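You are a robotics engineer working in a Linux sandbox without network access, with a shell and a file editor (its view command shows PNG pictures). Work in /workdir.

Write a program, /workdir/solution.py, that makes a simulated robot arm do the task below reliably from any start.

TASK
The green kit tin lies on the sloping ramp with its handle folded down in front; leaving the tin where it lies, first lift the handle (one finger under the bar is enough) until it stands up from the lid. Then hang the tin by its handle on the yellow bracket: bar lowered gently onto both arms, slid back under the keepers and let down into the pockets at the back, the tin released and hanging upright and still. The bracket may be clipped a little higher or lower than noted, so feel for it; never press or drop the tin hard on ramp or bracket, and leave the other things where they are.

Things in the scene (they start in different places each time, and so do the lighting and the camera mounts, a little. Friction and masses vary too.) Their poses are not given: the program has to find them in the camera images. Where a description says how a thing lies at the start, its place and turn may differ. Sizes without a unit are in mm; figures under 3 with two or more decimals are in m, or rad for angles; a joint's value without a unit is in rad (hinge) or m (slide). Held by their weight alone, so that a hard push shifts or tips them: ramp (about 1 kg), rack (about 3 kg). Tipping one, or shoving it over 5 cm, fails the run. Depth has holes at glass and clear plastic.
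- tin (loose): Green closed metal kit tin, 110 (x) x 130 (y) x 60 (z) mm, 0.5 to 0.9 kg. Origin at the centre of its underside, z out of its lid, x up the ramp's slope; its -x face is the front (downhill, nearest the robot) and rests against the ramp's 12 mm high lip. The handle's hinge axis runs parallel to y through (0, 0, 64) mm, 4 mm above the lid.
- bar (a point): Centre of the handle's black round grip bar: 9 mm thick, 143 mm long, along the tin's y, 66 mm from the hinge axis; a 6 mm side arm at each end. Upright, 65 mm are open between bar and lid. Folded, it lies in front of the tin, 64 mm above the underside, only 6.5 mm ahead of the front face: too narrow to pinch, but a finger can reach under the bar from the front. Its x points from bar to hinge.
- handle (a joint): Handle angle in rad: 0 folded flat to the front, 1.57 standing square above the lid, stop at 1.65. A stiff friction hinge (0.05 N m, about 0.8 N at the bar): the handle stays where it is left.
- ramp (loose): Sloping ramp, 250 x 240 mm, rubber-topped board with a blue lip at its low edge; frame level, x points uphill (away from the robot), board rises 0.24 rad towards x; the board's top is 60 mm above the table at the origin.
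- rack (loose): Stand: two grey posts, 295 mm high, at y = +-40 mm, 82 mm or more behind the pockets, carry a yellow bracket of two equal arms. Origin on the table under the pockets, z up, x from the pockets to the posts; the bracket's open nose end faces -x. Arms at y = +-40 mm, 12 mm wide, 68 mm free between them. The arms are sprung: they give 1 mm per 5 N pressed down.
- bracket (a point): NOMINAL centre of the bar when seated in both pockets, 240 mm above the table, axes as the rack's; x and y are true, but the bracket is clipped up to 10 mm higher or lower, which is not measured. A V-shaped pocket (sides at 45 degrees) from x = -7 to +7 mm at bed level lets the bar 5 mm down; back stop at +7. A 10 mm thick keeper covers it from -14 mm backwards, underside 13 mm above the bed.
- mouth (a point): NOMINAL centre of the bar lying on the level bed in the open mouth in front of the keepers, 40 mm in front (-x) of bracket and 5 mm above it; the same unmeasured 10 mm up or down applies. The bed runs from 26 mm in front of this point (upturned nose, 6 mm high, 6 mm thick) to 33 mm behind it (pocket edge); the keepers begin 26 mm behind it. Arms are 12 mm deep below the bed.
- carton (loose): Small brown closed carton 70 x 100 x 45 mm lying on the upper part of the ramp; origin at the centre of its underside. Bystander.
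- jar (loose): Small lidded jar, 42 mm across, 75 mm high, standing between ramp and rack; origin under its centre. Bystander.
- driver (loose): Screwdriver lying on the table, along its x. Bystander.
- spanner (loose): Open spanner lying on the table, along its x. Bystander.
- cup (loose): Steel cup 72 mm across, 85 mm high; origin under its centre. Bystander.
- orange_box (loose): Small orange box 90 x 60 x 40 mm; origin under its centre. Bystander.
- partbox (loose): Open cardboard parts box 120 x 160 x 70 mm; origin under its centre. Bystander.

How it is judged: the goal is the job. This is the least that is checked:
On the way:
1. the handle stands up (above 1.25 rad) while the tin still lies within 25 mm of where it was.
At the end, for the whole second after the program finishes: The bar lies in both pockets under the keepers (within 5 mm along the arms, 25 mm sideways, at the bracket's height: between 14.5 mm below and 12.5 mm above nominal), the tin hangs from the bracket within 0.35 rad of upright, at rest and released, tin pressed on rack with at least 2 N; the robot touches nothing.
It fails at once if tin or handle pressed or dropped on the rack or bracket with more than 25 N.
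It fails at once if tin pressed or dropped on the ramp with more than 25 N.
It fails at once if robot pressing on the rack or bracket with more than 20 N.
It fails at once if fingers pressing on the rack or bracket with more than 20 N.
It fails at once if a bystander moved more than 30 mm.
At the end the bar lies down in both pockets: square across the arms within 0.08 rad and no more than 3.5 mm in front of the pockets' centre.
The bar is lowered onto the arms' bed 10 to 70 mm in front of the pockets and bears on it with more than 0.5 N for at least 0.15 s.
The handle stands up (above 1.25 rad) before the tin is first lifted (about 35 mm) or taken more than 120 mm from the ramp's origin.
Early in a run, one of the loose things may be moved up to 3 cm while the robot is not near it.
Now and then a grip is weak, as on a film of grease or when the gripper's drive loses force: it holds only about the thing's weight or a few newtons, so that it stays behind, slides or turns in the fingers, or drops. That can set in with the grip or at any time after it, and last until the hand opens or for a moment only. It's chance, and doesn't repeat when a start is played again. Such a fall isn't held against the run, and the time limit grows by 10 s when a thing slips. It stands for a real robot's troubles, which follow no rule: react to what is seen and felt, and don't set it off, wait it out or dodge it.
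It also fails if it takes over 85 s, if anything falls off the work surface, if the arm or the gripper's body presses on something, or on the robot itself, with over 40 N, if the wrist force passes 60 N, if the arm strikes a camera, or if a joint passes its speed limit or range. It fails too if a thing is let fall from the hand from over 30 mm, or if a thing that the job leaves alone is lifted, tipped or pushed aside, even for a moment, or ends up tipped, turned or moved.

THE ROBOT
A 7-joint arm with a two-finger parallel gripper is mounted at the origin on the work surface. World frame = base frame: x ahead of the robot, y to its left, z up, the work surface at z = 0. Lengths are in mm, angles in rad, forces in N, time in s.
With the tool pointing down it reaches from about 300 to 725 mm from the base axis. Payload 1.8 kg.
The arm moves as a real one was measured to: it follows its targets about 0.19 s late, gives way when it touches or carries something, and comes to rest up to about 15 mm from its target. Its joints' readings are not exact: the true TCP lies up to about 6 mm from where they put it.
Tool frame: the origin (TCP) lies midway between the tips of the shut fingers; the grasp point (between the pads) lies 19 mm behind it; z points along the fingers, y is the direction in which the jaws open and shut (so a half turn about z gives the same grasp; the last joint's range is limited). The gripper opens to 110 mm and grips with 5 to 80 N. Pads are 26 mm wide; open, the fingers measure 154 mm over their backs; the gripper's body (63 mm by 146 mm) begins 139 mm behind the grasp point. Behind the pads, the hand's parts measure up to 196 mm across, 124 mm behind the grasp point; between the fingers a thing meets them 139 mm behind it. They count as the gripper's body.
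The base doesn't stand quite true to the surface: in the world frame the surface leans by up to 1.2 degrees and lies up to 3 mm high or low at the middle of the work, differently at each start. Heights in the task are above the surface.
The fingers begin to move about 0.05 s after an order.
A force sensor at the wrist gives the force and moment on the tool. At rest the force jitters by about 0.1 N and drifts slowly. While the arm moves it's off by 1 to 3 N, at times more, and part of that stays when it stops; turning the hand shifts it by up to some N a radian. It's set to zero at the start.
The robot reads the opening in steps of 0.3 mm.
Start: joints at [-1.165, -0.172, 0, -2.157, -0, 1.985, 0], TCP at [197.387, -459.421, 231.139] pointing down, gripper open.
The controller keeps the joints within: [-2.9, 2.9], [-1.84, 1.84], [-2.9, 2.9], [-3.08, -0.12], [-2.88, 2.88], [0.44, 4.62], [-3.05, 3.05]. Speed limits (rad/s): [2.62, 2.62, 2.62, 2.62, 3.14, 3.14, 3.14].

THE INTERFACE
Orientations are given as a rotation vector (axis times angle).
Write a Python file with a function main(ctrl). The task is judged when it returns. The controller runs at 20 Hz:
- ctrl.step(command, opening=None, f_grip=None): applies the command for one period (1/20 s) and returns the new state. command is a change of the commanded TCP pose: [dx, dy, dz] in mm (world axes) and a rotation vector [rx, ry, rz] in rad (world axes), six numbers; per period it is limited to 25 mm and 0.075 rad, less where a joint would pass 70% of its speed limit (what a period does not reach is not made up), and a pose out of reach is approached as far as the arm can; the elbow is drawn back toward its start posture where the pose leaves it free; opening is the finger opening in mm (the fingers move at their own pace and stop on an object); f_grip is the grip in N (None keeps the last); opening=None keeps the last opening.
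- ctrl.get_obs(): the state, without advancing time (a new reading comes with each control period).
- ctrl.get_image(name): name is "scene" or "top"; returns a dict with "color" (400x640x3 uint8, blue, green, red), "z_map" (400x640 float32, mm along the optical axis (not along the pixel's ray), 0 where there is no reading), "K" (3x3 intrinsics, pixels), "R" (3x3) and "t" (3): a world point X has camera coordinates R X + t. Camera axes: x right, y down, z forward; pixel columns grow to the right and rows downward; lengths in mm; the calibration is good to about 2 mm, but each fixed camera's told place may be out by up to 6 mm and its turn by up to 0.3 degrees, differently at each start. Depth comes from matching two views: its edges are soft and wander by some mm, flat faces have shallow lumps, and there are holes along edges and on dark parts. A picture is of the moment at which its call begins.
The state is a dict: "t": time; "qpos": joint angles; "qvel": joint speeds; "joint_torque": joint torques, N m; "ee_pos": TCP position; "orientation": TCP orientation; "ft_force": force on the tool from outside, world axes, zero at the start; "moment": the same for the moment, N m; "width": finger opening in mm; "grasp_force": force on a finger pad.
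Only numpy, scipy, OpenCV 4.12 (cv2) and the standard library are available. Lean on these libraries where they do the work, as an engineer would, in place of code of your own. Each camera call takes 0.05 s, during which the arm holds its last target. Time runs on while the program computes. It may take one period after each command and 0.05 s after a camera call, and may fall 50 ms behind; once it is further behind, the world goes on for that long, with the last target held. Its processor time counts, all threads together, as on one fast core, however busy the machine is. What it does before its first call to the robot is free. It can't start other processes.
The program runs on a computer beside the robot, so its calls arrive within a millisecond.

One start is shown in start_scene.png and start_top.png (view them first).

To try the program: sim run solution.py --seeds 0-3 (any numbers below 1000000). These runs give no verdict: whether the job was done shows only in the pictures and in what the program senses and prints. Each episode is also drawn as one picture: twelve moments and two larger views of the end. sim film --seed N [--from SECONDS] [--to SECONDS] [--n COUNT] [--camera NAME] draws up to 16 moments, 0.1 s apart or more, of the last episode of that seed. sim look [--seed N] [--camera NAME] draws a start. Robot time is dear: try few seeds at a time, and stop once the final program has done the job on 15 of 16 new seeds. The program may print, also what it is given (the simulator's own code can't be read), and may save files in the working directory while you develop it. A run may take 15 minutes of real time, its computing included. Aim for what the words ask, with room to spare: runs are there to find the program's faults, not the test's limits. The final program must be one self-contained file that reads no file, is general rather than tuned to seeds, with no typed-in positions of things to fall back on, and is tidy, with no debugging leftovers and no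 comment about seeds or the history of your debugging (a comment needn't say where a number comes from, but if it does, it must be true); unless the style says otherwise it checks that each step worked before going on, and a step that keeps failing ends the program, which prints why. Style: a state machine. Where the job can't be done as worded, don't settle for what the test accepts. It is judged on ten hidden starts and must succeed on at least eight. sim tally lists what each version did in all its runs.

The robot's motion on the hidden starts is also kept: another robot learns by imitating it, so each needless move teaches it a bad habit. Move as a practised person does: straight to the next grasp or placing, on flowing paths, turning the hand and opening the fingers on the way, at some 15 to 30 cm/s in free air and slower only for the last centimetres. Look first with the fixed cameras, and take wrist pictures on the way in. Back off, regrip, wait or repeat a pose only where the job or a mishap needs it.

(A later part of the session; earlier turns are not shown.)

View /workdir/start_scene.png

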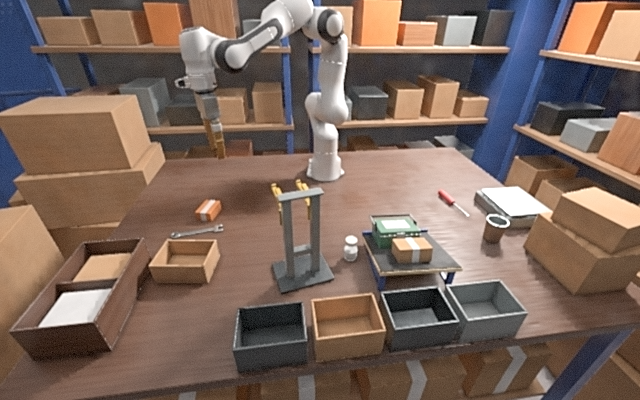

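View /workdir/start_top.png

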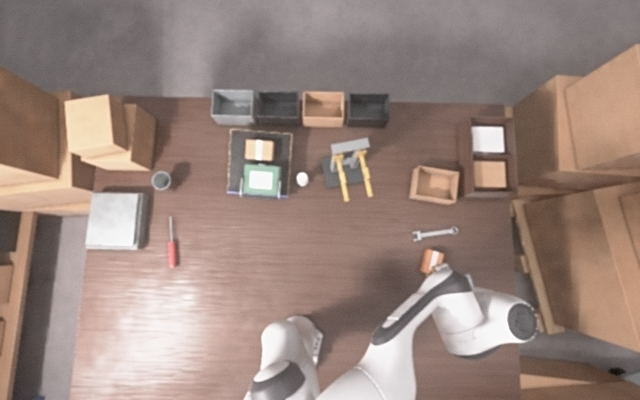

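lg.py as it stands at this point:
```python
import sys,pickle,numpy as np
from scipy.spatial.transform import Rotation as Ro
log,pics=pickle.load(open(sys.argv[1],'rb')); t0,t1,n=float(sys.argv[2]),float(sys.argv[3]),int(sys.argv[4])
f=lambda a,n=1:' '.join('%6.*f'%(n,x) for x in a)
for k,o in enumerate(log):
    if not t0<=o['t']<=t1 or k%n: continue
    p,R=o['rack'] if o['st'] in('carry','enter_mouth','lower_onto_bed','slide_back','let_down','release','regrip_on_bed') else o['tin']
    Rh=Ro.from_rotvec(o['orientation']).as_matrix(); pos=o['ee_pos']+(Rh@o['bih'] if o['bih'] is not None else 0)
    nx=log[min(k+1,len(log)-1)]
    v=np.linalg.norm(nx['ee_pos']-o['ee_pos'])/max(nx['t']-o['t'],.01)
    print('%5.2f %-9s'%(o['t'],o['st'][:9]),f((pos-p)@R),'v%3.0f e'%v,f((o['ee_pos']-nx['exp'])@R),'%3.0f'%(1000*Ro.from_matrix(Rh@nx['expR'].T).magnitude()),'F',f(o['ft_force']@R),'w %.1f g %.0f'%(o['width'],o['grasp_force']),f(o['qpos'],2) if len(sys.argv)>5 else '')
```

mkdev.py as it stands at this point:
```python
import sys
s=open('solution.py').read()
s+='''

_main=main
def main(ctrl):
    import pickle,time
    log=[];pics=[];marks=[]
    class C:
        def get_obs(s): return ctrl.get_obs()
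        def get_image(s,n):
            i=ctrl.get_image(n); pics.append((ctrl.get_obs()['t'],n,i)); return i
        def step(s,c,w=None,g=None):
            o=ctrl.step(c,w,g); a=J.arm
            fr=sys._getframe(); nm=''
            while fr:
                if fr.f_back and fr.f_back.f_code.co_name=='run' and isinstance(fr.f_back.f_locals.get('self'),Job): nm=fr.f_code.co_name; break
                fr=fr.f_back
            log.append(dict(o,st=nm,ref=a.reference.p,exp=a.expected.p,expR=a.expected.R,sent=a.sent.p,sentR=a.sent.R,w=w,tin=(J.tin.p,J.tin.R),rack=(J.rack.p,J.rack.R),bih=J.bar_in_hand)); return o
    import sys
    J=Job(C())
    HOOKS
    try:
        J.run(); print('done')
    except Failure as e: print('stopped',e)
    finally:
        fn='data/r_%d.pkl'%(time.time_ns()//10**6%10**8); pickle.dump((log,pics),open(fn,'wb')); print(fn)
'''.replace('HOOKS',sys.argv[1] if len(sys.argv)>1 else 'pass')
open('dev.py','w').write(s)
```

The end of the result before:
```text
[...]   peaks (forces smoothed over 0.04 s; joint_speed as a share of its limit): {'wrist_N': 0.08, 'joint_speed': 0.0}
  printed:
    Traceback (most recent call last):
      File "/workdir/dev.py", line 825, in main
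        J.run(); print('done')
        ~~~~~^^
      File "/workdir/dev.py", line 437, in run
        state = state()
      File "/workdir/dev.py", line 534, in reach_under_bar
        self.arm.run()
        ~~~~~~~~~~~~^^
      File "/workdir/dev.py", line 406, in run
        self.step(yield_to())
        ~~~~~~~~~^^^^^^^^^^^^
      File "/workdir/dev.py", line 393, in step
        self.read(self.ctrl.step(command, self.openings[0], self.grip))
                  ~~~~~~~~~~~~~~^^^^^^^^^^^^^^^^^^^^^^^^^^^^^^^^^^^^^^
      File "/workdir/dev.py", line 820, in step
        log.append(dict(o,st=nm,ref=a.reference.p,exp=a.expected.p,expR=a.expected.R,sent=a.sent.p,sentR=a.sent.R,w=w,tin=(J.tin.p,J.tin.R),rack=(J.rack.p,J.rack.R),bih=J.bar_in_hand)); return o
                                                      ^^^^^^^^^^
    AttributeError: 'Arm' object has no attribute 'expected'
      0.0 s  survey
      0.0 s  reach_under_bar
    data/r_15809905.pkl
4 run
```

```bash
cd /workdir; rm data/r_15809*; sed -i 's/exp=a.expected.p,expR=a.expected.R/exp=a.sent.stepped(-a.lag[0]-a.trim).p,expR=a.sent.stepped(-a.lag[0]-a.trim).R/' mkdev.py; python3 mkdev.py; sim run dev.py --seeds 0-2
```

```text
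seed 0: ran (20.15 s, 0.1 s of it while the program computed)
  peaks (forces smoothed over 0.04 s; joint_speed as a share of its limit): {'wrist_N': 8.66, 'joint_speed': 0.55}
  printed:
      0.0 s  survey
      0.0 s  reach_under_bar
      4.8 s  feel_front_face
    offset 0.1228605792051974
      6.0 s  raise_handle
      7.8 s  grip_bar
      8.1 s  lift
      8.7 s  carry
     12.1 s  enter_mouth
     12.9 s  lower_onto_bed
    bed [-41.19392326  -1.40471515 255.43494136]
     14.1 s  slide_back
    stop [1.06826666e-02 4.07230967e-01 2.52899098e+02] True
     16.2 s  let_down
    seat [ -2.72126708   1.33524393 248.51112084] 6.923820518359349 [-1.63639296 -0.71874254  7.58299691]
     17.4 s  release
    done
    data/r_15850553.pkl
seed 1: ran (18.3 s, 0.05 s of it while the program computed)
  peaks (forces smoothed over 0.04 s; joint_speed as a share of its limit): {'wrist_N': 7.21, 'joint_speed': 0.44}
  printed:
      0.0 s  survey
      0.0 s  reach_under_bar
      2.7 s  feel_front_face
    offset 3.3590943683145214
      3.9 s  raise_handle
      5.8 s  grip_bar
      6.0 s  lift
      6.7 s  carry
      9.4 s  enter_mouth
     10.2 s  lower_onto_bed
    bed [-39.02820821  -0.74956671 241.5245728 ]
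     11.8 s  slide_back
    stop [  9.57721521  -0.48924755 239.01349351] True
     14.6 s  let_down
    seat [  7.49550037   1.59241702 235.51649721] 6.008075587321173 [-1.19084378 -0.49026382  7.21155465]
     15.6 s  release
    done
    data/r_15850633.pkl
seed 2: ran (19.16 s, 0.06 s of it while the program computed)
  peaks (forces smoothed over 0.04 s; joint_speed as a share of its limit): {'wrist_N': 7.4, 'joint_speed': 0.48}
  printed:
      0.0 s  survey
      0.0 s  reach_under_bar
      4.6 s  feel_front_face
    offset -2.879609223930787
      5.5 s  raise_handle
      7.4 s  grip_bar
      7.6 s  lift
      8.2 s  carry
     10.9 s  enter_mouth
     11.8 s  lower_onto_bed
    bed [-41.15837351  -0.4148139  251.87247091]
     13.0 s  slide_back
    stop [  2.29560587   0.40180996 249.55556301] True
     15.4 s  let_down
    seat [-1.78270278e-01  4.95548590e-01  2.45642865e+02] 6.22960564076277 [-0.58748241  1.27373631  7.34680337]
     16.5 s  release
    done
    data/r_15848691.pkl
seed 0 drawn, picture: /workdir/pics/film_16_0.png
seed 1 drawn, picture: /workdir/pics/film_16_1.png
seed 2 drawn, picture: /workdir/pics/film_16_2.png
3 run
```

```bash
cd /workdir; python3 lg.py data/r_15850633.pkl 0 18 2; python3 lg.py data/r_15850553.pkl 4 9.5 2
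```

```bash
cd /workdir; sim film --seed 1 --from 3 --to 7.5 --n 16 --camera scene
```

View /workdir/pics/film_16_2.png

```text
 0.20 reach_und -364.4 -236.1  272.6 v  0 e   -0.8   -0.7   -0.4   0 F   -0.1   -0.0    0.0 w 110.4 g 0 
 0.30 reach_und -364.4 -236.1  272.6 v  2 e   -3.7   -3.1   -1.7   0 F   -0.1   -0.1    0.0 w 110.4 g 0 
 0.40 reach_und -363.9 -236.0  272.5 v 19 e   -8.0   -7.0   -3.2   2 F   -0.3   -0.2    0.2 w 110.4 g 0 
 0.50 reach_und -360.9 -235.5  272.9 v 77 e  -11.0  -11.0   -3.5  10 F   -1.0    0.3   -0.0 w 110.4 g 0 
 0.60 reach_und -352.0 -231.9  275.2 v184 e  -11.5  -13.3   -1.9  21 F   -1.3   -0.9   -0.6 w 102.2 g 0 
 0.70 reach_und -334.6 -220.0  279.5 v294 e   -9.0  -11.7    0.9  30 F   -0.7   -1.2   -1.6 w 83.2 g 0 
 0.80 reach_und -310.2 -201.6  284.3 v333 e   -5.6   -9.3    3.8  36 F    0.2   -1.0    0.6 w 80.3 g 0 
 0.90 reach_und -285.3 -180.2  286.8 v304 e   -4.9   -7.6    6.1  42 F    1.5    0.9    0.8 w 80.0 g 0 
 1.00 reach_und -265.0 -159.3  285.0 v263 e   -7.3   -7.1    7.2  47 F    1.3    0.1    2.3 w 80.0 g 0 
 1.10 reach_und -249.3 -140.3  278.0 v251 e  -10.1   -7.4    7.0  51 F   -1.0    0.8    1.2 w 80.0 g 0 
 1.20 reach_und -235.1 -122.5  266.7 v265 e  -11.6   -7.2    6.6  50 F   -0.4   -0.6   -0.1 w 80.0 g 0 
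 1.30 reach_und -220.4 -104.0  253.8 v280 e  -11.9   -5.6    7.4  44 F   -1.3   -0.4    2.1 w 80.0 g 0 
 1.40 reach_und -203.6  -85.2  240.7 v293 e  -10.8   -4.2    8.9  38 F   -0.5   -0.3   -0.7 w 80.0 g 0 
 1.50 reach_und -184.9  -66.9  227.5 v291 e   -9.1   -2.9   10.3  31 F   -1.7   -0.5   -0.3 w 80.0 g 0 
 1.60 reach_und -165.3  -51.9  212.6 v284 e   -7.2   -3.6   10.0  23 F   -2.3    1.5   -1.4 w 80.0 g 0 
 1.70 reach_und -146.7  -39.6  195.2 v276 e   -5.8   -3.9    8.0  16 F   -2.8   -1.4   -0.8 w 80.0 g 0 
 1.80 reach_und -130.8  -28.3  176.4 v240 e   -5.2   -2.9    5.6   9 F   -1.9    0.4    0.4 w 80.0 g 0 
 1.95 reach_und -114.2  -14.1  150.1 v159 e   -6.1   -1.0    3.3   9 F   -0.5    0.1   -3.0 w 80.0 g 0 
 2.05 reach_und -106.2   -8.7  138.8 v129 e   -5.2   -1.0    5.0   4 F   -2.0   -0.5   -1.4 w 80.0 g 0 
 2.15 reach_und  -96.8   -5.9  130.7 v123 e   -3.6   -1.5    7.2   2 F   -1.5    0.1   -1.5 w 80.0 g 0 
 2.25 reach_und  -87.8   -3.5  122.8 v123 e   -3.0   -0.9    7.9   4 F   -0.5   -0.7   -1.3 w 80.0 g 0 
 2.35 reach_und  -80.4   -0.6  113.2 v131 e   -3.4    0.7    7.3   4 F   -1.2   -0.5   -0.2 w 80.0 g 0 
 2.45 reach_und  -74.5    2.4  101.8 v134 e   -4.0    1.9    5.7   2 F   -1.8   -1.3   -0.5 w 80.0 g 0 
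 2.55 reach_und  -68.8    4.1   89.8 v130 e   -3.9    1.9    3.7   0 F   -1.8   -0.2   -1.5 w 80.0 g 0 
 2.65 reach_und  -62.8    4.0   78.6 v117 e   -3.5    1.1    1.5   1 F   -1.2   -0.5   -0.6 w 80.0 g 0 
 2.75 feel_fron  -56.7    2.5   69.3 v 96 e   -2.9    0.2   -0.0   2 F   -1.5   -1.1   -0.6 w 80.0 g 0 
 2.85 feel_fron  -50.7    0.7   62.9 v 73 e   -2.0   -0.4   -0.7   3 F   -1.3   -1.2   -1.4 w 80.0 g 0 
 2.95 feel_fron  -44.8   -0.8   59.7 v 56 e   -1.1   -0.7   -0.7   3 F   -2.3   -1.2   -1.0 w 80.0 g 0 
 3.05 feel_fron  -39.8   -1.7   59.0 v 41 e   -0.7   -0.8   -0.4   5 F   -1.6   -1.6   -1.5 w 80.0 g 0 
 3.15 feel_fron  -36.0   -2.0   59.5 v 29 e   -0.8   -0.7   -0.1   6 F   -1.2   -0.7   -0.5 w 80.0 g 0 
 3.25 feel_fron  -33.5   -1.9   59.9 v 18 e   -1.0   -0.6   -0.3   7 F   -1.3   -0.7   -1.3 w 80.0 g 0 
 3.35 feel_fron  -31.8   -1.5   59.9 v 16 e   -1.4   -0.4   -0.5   5 F   -2.2   -1.1   -0.9 w 80.0 g 0 
 3.45 feel_fron  -30.1   -1.0   59.9 v 19 e   -1.5   -0.2   -0.4   3 F   -1.8   -0.7   -0.6 w 80.0 g 0 
 3.55 feel_fron  -28.1   -0.6   60.1 v 24 e   -1.3   -0.1   -0.2   2 F   -1.6   -0.5   -1.4 w 80.0 g 0 
 3.65 feel_fron  -25.8   -0.3   60.6 v 26 e   -1.1   -0.0    0.0   1 F   -1.7   -0.9   -1.6 w 80.0 g 0 
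 3.75 feel_fron  -23.2   -0.1   61.1 v 24 e   -1.0    0.0    0.3   1 F   -1.0   -0.8   -1.3 w 80.0 g 0 
 3.85 feel_fron  -21.1   -0.0   61.6 v  9 e   -1.2   -0.0    0.3   1 F   -2.5   -0.6   -1.8 w 80.0 g 1 
 3.95 raise_han  -24.0   -0.0   61.0 v  3 e   -0.7    0.1   -0.4   2 F   -4.2   -0.9   -0.5 w 80.0 g 1 
 4.05 raise_han  -24.3   -0.3   60.8 v 11 e   -0.9   -0.3   -1.0   2 F   -2.9   -0.2   -0.3 w 80.0 g 1 
 4.15 raise_han  -25.0   -0.9   60.7 v  5 e    0.2   -0.6   -2.4   3 F   -1.7   -0.8   -0.9 w 80.0 g 0 
 4.25 raise_han  -25.2   -1.3   60.7 v  5 e    0.7   -0.6   -4.3   3 F   -1.8   -0.9   -1.1 w 80.0 g 0 
 4.35 raise_han  -25.5   -1.9   60.8 v 15 e    0.8   -1.0   -6.5   3 F   -1.7   -0.6   -1.0 w 80.0 g 0 
 4.45 raise_han  -25.6   -3.6   62.0 v 46 e    1.2   -2.1   -8.0   5 F   -2.0   -0.8   -1.3 w 80.0 g 0 
 4.55 raise_han  -24.5   -6.6   66.5 v 69 e    1.7   -3.7   -7.4   8 F   -1.4   -0.8   -1.8 w 80.0 g 0 
 4.65 raise_han  -24.9   -7.7   73.7 v 88 e    0.0   -3.1   -5.6  19 F   -1.8   -1.7   -2.7 w 80.0 g 1 
 4.75 raise_han  -25.2   -8.1   82.7 v 98 e   -0.7   -3.0   -3.4  33 F   -1.8   -1.1   -2.2 w 80.0 g 1 
 4.85 raise_han  -25.2   -7.3   93.0 v103 e   -1.1   -2.2   -0.6  43 F   -2.1   -1.8   -2.2 w 80.0 g 1 
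 4.95 raise_han  -24.5   -6.1  102.0 v 60 e   -1.5   -1.9    1.0  44 F   -3.9   -2.8   -1.9 w 76.2 g 0 
 5.05 raise_han  -22.3   -5.6  106.8 v 44 e   -1.2   -2.1    0.5  36 F   -4.7   -2.9   -0.8 w 69.2 g 1 
 5.15 raise_han  -19.0   -3.5  109.6 v 64 e   -0.7   -0.5    0.8  32 F   -3.3   -3.2    0.1 w 61.9 g 1 
 5.25 raise_han  -14.9    1.3  112.0 v 68 e   -0.2    2.5    1.9  37 F   -3.0   -1.3   -1.5 w 54.3 g 1 
 5.35 raise_han  -11.8    6.4  113.5 v 35 e   -0.8    4.2    2.3  38 F   -2.9   -2.3    0.2 w 46.7 g 1 
 5.45 raise_han  -10.8    8.6  113.9 v  6 e   -2.0    3.5    2.0  27 F   -2.5   -1.3   -0.1 w 39.4 g 1 
 5.55 raise_han  -11.5    8.2  112.9 v 24 e   -3.5    2.5    1.1   9 F   -1.9   -1.0    1.8 w 31.8 g 1 
 5.65 raise_han  -12.7    8.0  111.2 v  8 e   -4.1    2.8    0.5   4 F   -2.2   -0.3    0.6 w 24.2 g 1 
 5.75 raise_han  -12.2    7.8  110.9 v 15 e   -3.3    3.0    1.2   5 F   -2.2    1.1    1.3 w 17.5 g 1 
 5.85 grip_bar   -11.0    7.3  111.7 v 15 e   -2.8    2.6    1.9   6 F   -2.6    1.1    0.9 w 16.4 g 1 
 5.95 grip_bar    -9.5    6.6  112.0 v 24 e   -2.1    2.3    1.7   3 F   -4.9    4.2    5.7 w 5.0 g 50 
 6.05 grip_bar    -7.3    6.5  112.4 v 18 e   -1.1    2.5    1.7   1 F   -4.1    3.9    6.0 w 5.0 g 50 
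 6.15 lift        -7.5   -0.6  129.4 v 17 e   -1.1    2.0    0.9   2 F   -4.2    3.9    5.5 w 5.0 g 50 
 6.25 lift        -6.4   -2.0  129.1 v 20 e   -1.1    1.1   -0.4   1 F   -4.0    4.2    6.2 w 5.0 g 50 
 6.35 lift        -5.2   -3.7  128.9 v 20 e   -0.9    0.4   -2.0   1 F   -4.4    3.7    4.8 w 5.0 g 50 
 6.45 lift        -4.1   -5.2  128.7 v 16 e   -1.1   -0.0   -4.4   1 F   -3.9    3.4    3.0 w 5.0 g 50 
 6.55 lift        -3.1   -6.5  128.8 v 20 e   -1.4   -0.3   -7.3   1 F   -3.4    3.4    0.7 w 5.0 g 50 
 6.65 lift        -1.7   -8.0  129.8 v 42 e   -1.3   -1.3   -9.3   3 F   -2.4    0.3   -5.0 w 5.0 g 50 
 6.75 carry        3.8 -505.5  177.6 v 61 e    3.7   -3.9   -9.4   5 F   -1.3   -0.4   -5.8 w 5.0 g 50 
 6.85 carry        5.6 -507.5  183.6 v 80 e    7.2   -6.8   -7.7   1 F   -1.1   -0.5   -6.8 w 5.0 g 50 
 6.95 carry        5.9 -507.1  191.9 v100 e    9.5   -9.1   -5.5   4 F   -1.6   -1.2   -5.4 w 5.0 g 50 
 7.05 carry        3.2 -502.7  201.4 v142 e   10.4  -10.7   -3.1   7 F   -0.0   -1.9   -6.3 w 5.0 g 50 
 7.15 carry       -2.8 -492.4  211.0 v194 e   11.1  -10.6   -0.3  10 F   -0.7   -0.4   -4.9 w 5.0 g 50 
 7.25 carry      -13.1 -476.3  218.6 v254 e    9.5   -9.3    0.9  11 F   -0.5   -2.2   -5.3 w 5.0 g 50 
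 7.40 carry      -47.1 -438.9  224.9 v231 e    5.5   -5.6    1.0  12 F   -1.8   -0.5   -4.8 w 5.0 g 50 
 7.50 carry      -60.8 -421.3  226.1 v204 e    2.4   -7.4   -0.4  12 F   -1.5   -1.0   -4.1 w 5.0 g 50 
 7.60 carry      -73.4 -405.6  226.1 v195 e    1.2  -10.1   -1.5  10 F   -2.1   -0.8   -6.0 w 5.0 g 50 
 7.70 carry      -83.6 -389.0  226.4 v199 e    1.0  -11.1   -2.0   8 F   -2.3   -1.9   -5.3 w 5.0 g 50 
 7.80 carry      -91.0 -370.0  228.1 v217 e    1.5  -11.1   -1.6   9 F   -2.6   -1.6   -4.0 w 5.0 g 50 
 7.90 carry      -97.1 -348.9  229.9 v228 e    1.5  -10.8   -2.1  12 F   -1.6   -0.8   -5.0 w 5.0 g 50 
 8.00 carry     -103.4 -326.9  231.5 v232 e    0.9  -10.8   -2.7  13 F   -2.1   -0.0   -5.0 w 5.0 g 50 
 8.10 carry     -110.1 -304.8  233.8 v228 e    0.1  -11.1   -2.5  11 F   -2.5   -0.1   -5.2 w 5.0 g 50 
 8.20 carry     -115.8 -283.2  237.4 v221 e    0.2  -11.7   -1.6  11 F   -1.5    1.1   -6.7 w 5.0 g 50 
 8.30 carry     -120.9 -262.4  242.7 v219 e    0.2  -12.6   -0.0  13 F   -2.5    0.6   -4.5 w 5.0 g 50 
 8.40 carry     -125.1 -241.5  248.3 v223 e    0.2  -13.1    0.9  15 F   -0.8   -0.9   -4.5 w 5.0 g 50 
 8.50 carry     -128.7 -219.7  252.6 v229 e    0.3  -13.0    0.8  15 F   -1.5   -0.7   -5.6 w 5.0 g 50 
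 8.60 carry     -131.5 -197.0  255.2 v233 e    0.4  -12.6    0.0  13 F   -2.3    0.7   -6.0 w 5.0 g 50 
 8.70 carry     -133.9 -173.8  256.5 v234 e    0.2  -12.3   -0.9  10 F   -1.3   -0.8   -6.3 w 5.0 g 50 
 8.80 carry     -135.7 -150.5  257.5 v233 e   -0.1  -11.7   -1.5   7 F   -1.0   -1.2   -5.8 w 5.0 g 50 
 8.90 carry     -136.8 -127.4  258.9 v230 e   -0.3  -10.9   -1.5   5 F   -2.2   -1.4   -7.2 w 5.0 g 50 
 9.00 carry     -137.2 -104.7  261.2 v223 e   -0.7   -9.7   -1.2   3 F   -1.6   -1.0   -6.4 w 5.0 g 50 
 9.10 carry     -136.7  -82.8  264.0 v210 e   -1.3   -8.4   -0.8   2 F   -1.6   -1.0   -5.7 w 5.0 g 50 
 9.20 carry     -135.4  -62.6  266.9 v189 e   -2.2   -6.9   -0.4   2 F   -0.8    0.3   -4.5 w 5.0 g 50 
 9.30 carry     -133.0  -44.6  269.3 v166 e   -3.3   -5.2   -0.3   2 F   -1.0    0.6   -5.2 w 5.0 g 50 
 9.40 carry     -129.3  -29.0  271.2 v146 e   -3.9   -3.0   -0.2   1 F   -2.1    0.3   -6.1 w 5.0 g 50 
 9.50 enter_mou -124.1  -16.1  272.4 v123 e   -3.9   -0.8   -0.1   2 F   -2.0    0.3   -5.9 w 5.0 g 50 
 9.60 enter_mou -117.0   -6.8  273.0 v103 e   -3.7    0.2   -0.3   3 F   -2.1    1.1   -4.9 w 5.0 g 50 
 9.70 enter_mou -108.4   -1.9  272.8 v 95 e   -3.4   -0.1   -0.6   5 F   -1.0    0.2   -4.9 w 5.0 g 50 
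 9.80 enter_mou  -99.0   -0.9  272.2 v 94 e   -2.9   -1.0   -1.0   4 F   -1.2   -0.8   -4.4 w 5.0 g 50 
 9.90 enter_mou  -89.7   -1.6  271.7 v 87 e   -2.9   -1.4   -1.0   4 F   -1.3   -0.9   -5.8 w 5.0 g 50 
10.00 enter_mou  -81.3   -2.1  271.9 v 78 e   -3.5   -1.0   -0.6   3 F   -0.6   -0.5   -5.9 w 5.0 g 50 
10.10 enter_mou  -73.7   -1.4  272.7 v 74 e   -3.8   -0.1    0.3   3 F   -0.4   -0.7   -5.6 w 5.0 g 50 
10.20 enter_mou  -66.5   -0.1  273.7 v 74 e   -3.3    0.6    1.3   3 F   -1.1   -0.3   -4.6 w 5.0 g 50 
10.30 lower_ont  -59.3    1.1  274.1 v 72 e   -2.1    0.8    1.8   4 F   -0.1   -1.1   -5.0 w 5.0 g 50 
10.40 lower_ont  -52.3    1.7  273.2 v 64 e   -0.7    0.8    1.7   6 F   -0.7   -0.5   -5.3 w 5.0 g 50 
10.50 lower_ont  -47.0    1.6  270.5 v 51 e   -0.1    0.4    1.3   6 F   -0.2   -0.4   -5.4 w 5.0 g 50 
10.60 lower_ont  -44.1    0.9  266.7 v 43 e   -0.4   -0.1    0.6   6 F    0.1   -0.5   -5.7 w 5.0 g 50 
10.70 lower_ont  -43.3   -0.3  262.9 v 30 e   -0.9   -0.6    0.3   7 F   -1.3   -1.0   -5.6 w 5.0 g 50 
10.80 lower_ont  -43.2   -0.8  260.4 v 14 e   -0.8   -0.5    1.0   7 F   -1.5   -0.3   -5.9 w 5.0 g 50 
10.90 lower_ont  -43.2   -0.9  259.3 v  6 e   -0.6   -0.4    2.1   7 F   -1.0   -0.3   -5.3 w 5.0 g 50 
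11.00 lower_ont  -43.0   -1.1  258.8 v 13 e   -0.3   -0.6    2.8   7 F   -1.3   -0.8   -5.4 w 5.0 g 50 
11.10 lower_ont  -41.6   -1.0  257.9 v 30 e    0.8   -0.4    2.9   6 F   -1.5   -0.5   -4.9 w 5.0 g 50 
11.20 lower_ont  -39.5   -0.7  255.4 v 41 e    1.8   -0.2    2.1   5 F   -1.3   -0.4   -4.7 w 5.0 g 50 
11.30 lower_ont  -38.0   -0.8  251.4 v 46 e    2.0   -0.5    0.9   6 F   -1.4   -0.2   -5.3 w 5.0 g 50 
11.40 lower_ont  -37.9   -1.1  246.9 v 43 e    1.4   -0.7   -0.0   5 F   -0.7   -0.8   -6.1 w 5.0 g 50 
11.50 lower_ont  -38.8   -1.0  242.9 v 28 e    0.7   -0.3   -0.3   4 F   -1.2   -0.9   -5.8 w 5.0 g 50 
11.60 lower_ont  -38.9   -0.6  241.5 v 12 e    0.4    0.1    0.0   1 F   -1.9   -1.2   -1.8 w 6.4 g 12 
11.70 lower_ont  -38.5   -0.7  242.5 v  2 e    0.7   -0.2    0.6   2 F   -1.7   -0.7   -4.1 w 6.4 g 12 
11.80 slide_bac  -38.5   -0.7  242.4 v  3 e    0.0   -0.0   -0.6   2 F   -1.4   -0.6   -4.1 w 6.4 g 12 
11.90 slide_bac  -38.6   -0.7  242.2 v  3 e   -0.8   -0.0   -0.9   2 F   -1.5   -0.6   -3.4 w 6.4 g 12 
12.00 slide_bac  -38.6   -0.8  241.9 v  3 e   -1.6   -0.1   -0.4   1 F   -1.3   -0.8   -2.7 w 6.4 g 12 
12.10 slide_bac  -38.5   -0.8  241.7 v  3 e   -2.4   -0.1   -0.0   1 F   -1.7   -0.2   -2.2 w 6.4 g 12 
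12.20 slide_bac  -38.1   -1.0  241.7 v 12 e   -3.3   -0.3    0.2   0 F   -2.2    0.2   -1.9 w 6.4 g 12 
12.30 slide_bac  -36.9   -2.0  242.1 v 29 e   -3.8   -1.1    0.4   1 F   -1.6    0.1   -3.0 w 6.4 g 12 
12.40 slide_bac  -34.5   -4.1  242.5 v 39 e   -3.8   -2.3   -0.2   3 F   -1.9   -0.8   -3.2 w 6.4 g 12 
12.50 slide_bac  -30.8   -5.5  242.5 v 47 e   -3.2   -2.4   -0.4   3 F   -2.5   -0.6   -2.8 w 6.4 g 12 
12.60 slide_bac  -25.9   -5.4  242.0 v 58 e   -2.3   -1.7   -0.4   3 F   -2.4   -0.6   -2.4 w 6.4 g 12 
12.70 slide_bac  -20.1   -3.8  242.0 v 64 e   -0.9   -0.5    0.3   5 F   -2.4   -1.2   -1.6 w 6.4 g 12 
12.80 slide_bac  -14.4   -1.4  242.0 v 60 e    0.3    0.5    0.4   6 F   -1.9   -1.2   -2.6 w 6.4 g 12 
12.90 slide_bac   -9.1    1.0  241.8 v 46 e    1.2    1.3   -0.0   7 F   -0.8   -0.6   -2.0 w 6.4 g 12 
13.00 slide_bac   -5.6    2.5  241.7 v 19 e    1.0    1.3    0.3   6 F   -1.8   -1.4   -1.4 w 6.4 g 12 
13.10 slide_bac   -4.1    2.9  241.8 v  4 e    0.1    1.0    0.5   3 F   -2.0   -0.5   -2.1 w 6.4 g 12 
13.20 slide_bac   -3.8    2.8  241.9 v  3 e   -0.5    1.0    0.2   2 F   -2.3   -0.7   -2.1 w 6.4 g 12 
13.30 slide_bac   -3.4    2.7  241.8 v  7 e   -0.8    1.0    0.1   1 F   -2.2   -0.1   -1.9 w 6.4 g 12 
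13.40 slide_bac   -2.6    2.6  241.8 v 13 e   -0.7    1.0    0.1   1 F   -2.2   -0.5   -2.1 w 6.4 g 12 
13.50 slide_bac   -1.2    2.2  241.8 v 17 e   -0.6    0.7    0.1   1 F   -2.4   -0.1   -2.1 w 6.4 g 12 
13.60 slide_bac    0.3    1.6  241.8 v 18 e   -0.5    0.4    0.1   1 F   -2.0   -0.5   -2.4 w 6.4 g 12 
13.70 slide_bac    2.0    0.9  241.6 v 20 e   -0.5    0.1   -0.3   1 F   -1.9   -0.3   -3.2 w 6.4 g 12 
13.80 slide_bac    4.0    0.0  241.0 v 29 e   -0.1   -0.3   -0.9   1 F   -0.5   -1.0   -3.7 w 6.4 g 12 
13.90 slide_bac    6.5   -1.0  239.9 v 28 e    0.5   -0.7   -2.2   2 F   -0.2   -0.4   -4.2 w 6.4 g 12 
14.00 slide_bac    8.5   -1.4  238.4 v 12 e    0.3   -0.6   -3.0   1 F   -0.8   -0.7   -3.9 w 6.4 g 12 
14.10 slide_bac    8.5   -1.4  237.8 v  7 e   -1.2   -0.4   -2.0   3 F   -1.8   -1.0   -3.0 w 6.4 g 12 
14.20 slide_bac    8.7   -1.2  238.6 v  8 e   -1.3   -0.4   -1.3   2 F   -1.2   -1.0   -4.1 w 6.4 g 12 
14.30 slide_bac    9.2   -0.8  239.0 v  5 e   -1.6   -0.1   -1.8   2 F   -2.0   -0.9   -4.3 w 6.4 g 12 
14.40 slide_bac    9.4   -0.5  239.0 v  1 e   -2.3   -0.1   -2.1   3 F   -2.9   -1.1   -4.0 w 6.4 g 12 
14.50 slide_bac    9.4   -0.5  239.0 v  1 e   -2.8   -0.3   -2.0   5 F   -3.9   -1.0   -4.3 w 6.4 g 12 
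14.60 slide_bac    9.6   -0.5  239.0 v  1 e   13.3    0.5    2.6  12 F   -4.4   -1.1   -4.1 w 6.4 g 12 
14.70 let_down     9.5   -0.4  238.9 v  8 e   -3.4   -0.1   -0.3   5 F   -3.5   -1.4   -3.4 w 6.4 g 12 
14.80 let_down     8.9    0.4  238.8 v 12 e   -1.8    0.6    0.2   4 F   -1.2   -1.0   -4.6 w 6.4 g 12 
14.90 let_down     8.3    1.3  238.8 v  4 e   -0.0    0.9    0.8   4 F   -0.8   -0.7   -4.3 w 6.4 g 12 
15.00 let_down     8.2    1.5  238.7 v  3 e    0.5    0.5    1.2   4 F   -0.8   -0.5   -4.3 w 6.4 g 12 
15.10 let_down     8.4    1.5  238.3 v 12 e    0.7    0.5    1.3   5 F   -1.2   -1.0   -3.5 w 6.4 g 12 
15.20 let_down     8.4    1.5  237.2 v  5 e    0.1    0.6    1.3   5 F   -2.4   -1.3   -1.3 w 6.4 g 12 
15.30 let_down     8.1    1.6  236.9 v  1 e   -0.3    0.6    2.1   4 F   -2.5   -1.0   -0.9 w 6.4 g 12 
15.40 let_down     8.1    1.5  236.7 v  5 e   -0.2    0.6    2.6   2 F   -2.1   -1.0    0.1 w 6.4 g 12 
15.50 let_down     7.8    1.5  236.2 v  7 e   -0.3    0.6    2.8   3 F   -2.2   -0.9    0.9 w 6.4 g 12 
15.60 let_down     7.5    1.6  235.5 v  5 e   -0.5   -1.6   -8.3   6 F   -2.5   -0.9    2.1 w 6.4 g 12 
15.70 release      7.5    1.5  235.1 v  6 e    0.2    0.2    0.7   4 F   -1.6   -1.0   -0.3 w 14.0 g 0 
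15.80 release      7.8    1.1  235.2 v  7 e    0.4   -0.3   -1.1   2 F   -1.3   -0.6   -0.4 w 29.8 g 0 
15.90 release      8.1    0.8  235.8 v  8 e    0.6   -0.4   -3.8   3 F   -1.4   -0.7   -0.4 w 31.8 g 0 
16.00 release      8.2    0.9  236.9 v 22 e    0.8   -0.2   -6.1   3 F   -1.2   -1.1   -0.2 w 31.8 g 0 
16.10 release      8.5    1.4  239.8 v 62 e    2.0    0.3   -7.3   7 F   -1.9   -1.3   -1.0 w 32.1 g 0 
16.20 release      9.2    2.6  246.7 v101 e    4.2    0.9   -7.4  10 F   -1.8   -0.2   -0.7 w 32.1 g 0 
16.30 release      7.3    2.5  257.6 v137 e    4.4    0.2   -6.6   5 F   -0.9    0.3   -0.4 w 32.1 g 0 
16.40 release      3.0    1.9  271.2 v155 e    3.4   -0.1   -4.4   2 F   -1.0   -0.2    0.1 w 32.1 g 0 
16.50 release     -2.9    1.9  285.6 v152 e    1.8    0.2   -1.1   3 F   -1.3   -1.0   -0.1 w 32.1 g 0 
16.60 release     -9.3    2.5  298.7 v121 e    0.5    0.7    1.3   6 F   -1.5   -0.6    0.3 w 32.1 g 0 
16.70 release    -14.8    3.0  308.0 v 66 e    0.0    0.8    1.6   7 F   -1.5   -0.4    0.9 w 32.1 g 0 
16.80 release    -17.9    3.0  312.2 v 13 e    0.3    0.5    0.7   6 F   -1.7   -0.6    0.8 w 32.1 g 0 
16.90 release    -18.6    2.3  312.2 v 16 e    0.7   -0.1   -0.4   3 F   -1.0   -0.5   -0.2 w 32.1 g 0 
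 4.05 reach_und  -78.7  -45.8  154.5 v198 e    0.6  -11.2   10.1  26 F   -5.0   -8.3   -1.7 w 80.0 g 0 
 4.15 reach_und  -77.0  -26.1  150.0 v216 e    2.3   -0.8   11.7  24 F   -3.5   -9.6   -1.1 w 80.0 g 0 
 4.25 reach_und  -72.2   -7.0  142.5 v195 e    3.6    4.3   11.3  29 F   -2.2   -8.4    1.5 w 80.0 g 0 
 4.35 reach_und  -68.7    4.0  126.9 v218 e    2.1    3.5    5.9  26 F   -1.9   -8.0   -0.2 w 80.0 g 0 
 4.45 reach_und  -68.6    5.7  104.4 v239 e   -1.9    0.6   -0.8  21 F   -1.7   -7.0   -1.4 w 80.0 g 0 
 4.55 reach_und  -70.6    2.7   81.5 v193 e   -5.6   -1.4   -5.0  21 F   -2.0   -7.2   -2.6 w 80.0 g 0 
 4.65 reach_und  -71.3   -1.0   64.7 v106 e   -7.1   -1.9   -5.4  17 F   -2.6   -8.9   -2.4 w 80.0 g 0 
 4.75 reach_und  -68.1   -2.6   56.7 v 67 e   -6.2   -1.2   -3.3  11 F   -3.3   -9.7   -1.3 w 80.0 g 0 
 4.85 reach_und  -60.9   -2.3   55.9 v 87 e   -3.8   -0.3   -0.3   8 F   -2.9   -9.3   -1.5 w 80.0 g 0 
 4.95 feel_fron  -52.6   -0.1   57.2 v 83 e   -1.9    1.1    0.6   7 F   -2.5   -8.4   -0.6 w 80.0 g 0 
 5.05 feel_fron  -45.1    2.7   57.5 v 68 e   -1.0    2.1   -0.2   6 F   -2.4   -8.6   -0.6 w 80.0 g 0 
 5.15 feel_fron  -38.9    3.7   57.1 v 53 e   -0.5    1.5   -0.8   6 F   -3.5   -9.0   -1.0 w 80.0 g 0 
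 5.25 feel_fron  -33.9    3.4   56.9 v 44 e    0.2    0.9   -0.7   6 F   -2.3   -9.8   -0.6 w 80.0 g 0 
 5.35 feel_fron  -29.7    3.3   57.5 v 37 e    0.8    1.2   -0.1   7 F   -2.3   -8.6   -0.4 w 80.0 g 0 
 5.45 feel_fron  -26.3    3.8   58.6 v 28 e    1.1    1.7    0.6   9 F   -2.5   -8.9   -0.4 w 80.0 g 0 
 5.55 feel_fron  -24.2    4.1   59.6 v 10 e    0.5    1.6    0.7   8 F   -2.4   -8.6   -0.3 w 80.0 g 0 
 5.65 feel_fron  -23.7    3.8   59.6 v  6 e   -0.6    1.3    0.3   4 F   -3.2   -8.4   -0.6 w 80.0 g 0 
 5.75 feel_fron  -23.4    3.1   59.4 v  8 e   -1.2    0.9    0.2   3 F   -2.9   -8.5   -0.6 w 80.0 g 0 
 5.85 feel_fron  -23.0    2.8   59.1 v  4 e   -1.8    1.0    0.1   3 F   -3.8   -7.8   -0.5 w 80.0 g 1 
 5.95 feel_fron  -22.6    2.7   58.9 v  3 e   -2.5    1.1    0.2   3 F   -4.1   -7.6   -0.1 w 80.0 g 1 
 6.05 feel_fron  -22.4    2.6   58.8 v  3 e    8.1   -2.6   -0.4   8 F   -5.3   -7.3    0.3 w 80.0 g 1 
 6.15 raise_han  -22.3    2.7   58.7 v  8 e   -0.6    0.7   -0.3   3 F   -5.6   -7.5    0.5 w 80.0 g 2 
 6.25 raise_han  -22.8    2.8   59.0 v  4 e    0.2    0.8   -0.8   2 F   -4.2   -8.1   -0.7 w 80.0 g 1 
 6.35 raise_han  -23.0    2.6   59.3 v  6 e    0.9    0.6   -2.5   2 F   -3.7   -7.7   -0.8 w 80.0 g 1 
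 6.45 raise_han  -23.2    2.2   59.9 v 16 e    1.0    0.3   -4.2   2 F   -3.5   -8.1   -1.4 w 80.0 g 0 
 6.55 raise_han  -23.3    1.5   61.8 v 39 e    1.2    0.2   -5.1   2 F   -3.7   -9.1   -1.6 w 80.0 g 0 
 6.65 raise_han  -23.4    1.2   66.4 v 69 e    1.4    0.4   -4.9   2 F   -2.6   -8.8   -1.8 w 80.0 g 0 
 6.75 raise_han  -23.4    1.6   73.9 v 91 e    0.7    0.9   -3.5  11 F   -2.9   -8.9   -1.2 w 80.0 g 0 
 6.85 raise_han  -23.8    2.3   83.2 v 89 e   -0.4    1.2   -1.5  28 F   -2.1   -8.4   -1.3 w 80.0 g 0 
 6.95 raise_han  -25.0    1.5   91.5 v 64 e   -2.0    0.1   -0.8  38 F   -3.8   -8.5   -1.2 w 80.0 g 0 
 7.05 raise_han  -26.4    1.3   96.9 v 36 e   -3.5    0.4   -1.5  34 F   -3.9   -8.8   -1.2 w 79.7 g 0 
 7.15 raise_han  -26.1    1.3  100.2 v 28 e   -3.9    0.6   -1.7  30 F   -5.1   -7.5   -0.0 w 72.4 g 1 
 7.25 raise_han  -25.4    1.3  103.3 v 52 e   -5.0    0.5   -0.6  28 F   -7.5   -7.5   -0.5 w 63.1 g 2 
 7.35 raise_han  -22.0    0.7  107.7 v 69 e   -3.9   -0.0    1.6  31 F   -5.3   -6.8    1.5 w 53.7 g 1 
 7.45 raise_han  -16.4   -1.9  111.9 v 89 e   -1.7   -2.0    2.8  24 F   -5.3   -6.1    0.7 w 44.1 g 1 
 7.55 raise_han   -9.1   -6.8  114.0 v 90 e    1.0   -4.6    2.6  13 F   -3.2   -7.4    0.3 w 34.5 g 1 
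 7.65 raise_han   -1.9  -11.3  115.0 v 59 e    2.8   -5.9    2.6  10 F   -3.1   -8.9    0.1 w 24.8 g 1 
 7.75 raise_han    2.3  -12.8  115.2 v 18 e    2.5   -4.8    2.6  12 F   -2.7   -9.0    1.0 w 17.5 g 0 
 7.85 grip_bar     1.6  -10.9  113.6 v 51 e    0.4   -2.9    1.4   9 F   -2.1   -8.6    0.3 w 16.1 g 0 
 7.95 grip_bar     0.0   -8.3  112.1 v 17 e    0.2   -2.2    1.3   7 F   -2.0   -9.0   -1.9 w 5.0 g 50 
 8.05 grip_bar    -0.1   -7.2  112.0 v  6 e    1.0   -2.6    1.6   4 F   -3.6  -13.5    4.9 w 5.0 g 50 
 8.15 lift        -1.9    0.5  130.1 v  8 e    1.0   -2.5    0.9   2 F   -3.6  -13.7    5.3 w 5.0 g 50 
 8.25 lift        -1.6    1.4  130.0 v 14 e    0.8   -1.9   -0.4   1 F   -3.0  -14.2    5.6 w 5.0 g 50 
 8.35 lift        -1.2    2.9  130.0 v 18 e    0.5   -1.0   -2.0   2 F   -2.9  -14.5    5.3 w 5.0 g 50 
 8.45 lift        -0.9    4.6  130.0 v 16 e   -0.0   -0.2   -4.3   2 F   -2.7  -13.6    3.4 w 5.0 g 50 
 8.55 lift        -1.0    6.2  130.1 v 15 e   -1.0    0.2   -7.3   2 F   -1.9  -12.3   -0.8 w 5.0 g 50 
 8.65 lift        -1.4    7.9  130.8 v 38 e   -1.9    1.1   -9.6   4 F   -2.1  -10.9   -6.7 w 5.0 g 50 
 8.75 carry       57.0  612.6  177.1 v 51 e    1.7    4.3  -11.1   6 F   -2.3   -8.5   -7.9 w 5.0 g 50 
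 8.85 carry       56.7  615.9  181.9 v 79 e    4.6    8.0   -9.2   5 F   -3.9   -7.7   -8.5 w 5.0 g 50 
 8.95 carry       57.2  617.6  190.0 v 97 e    8.0   11.3   -6.6   2 F   -4.2   -7.8   -7.8 w 5.0 g 50 
 9.05 carry       55.0  615.6  199.7 v125 e    9.0   13.5   -3.9   2 F   -5.3   -6.8   -7.0 w 5.0 g 50 
 9.15 carry       48.1  608.1  208.6 v174 e    8.6   14.5   -1.8   3 F   -3.8   -5.9   -6.5 w 5.0 g 50 
 9.25 carry       38.7  593.8  216.0 v234 e    8.6   13.4   -0.2   6 F   -3.7   -6.2   -6.4 w 5.0 g 50 
 9.35 carry       27.0  572.7  221.3 v280 e    7.6   10.3    0.5   9 F   -3.6   -6.9   -6.9 w 5.0 g 50 
 9.50 carry        0.4  551.4  225.1 v266 e    4.1    4.0    0.3  11 F   -5.9   -8.8   -6.5 w 5.0 g 50
```

```text
picture: /workdir/pics/part_0_1.png
```

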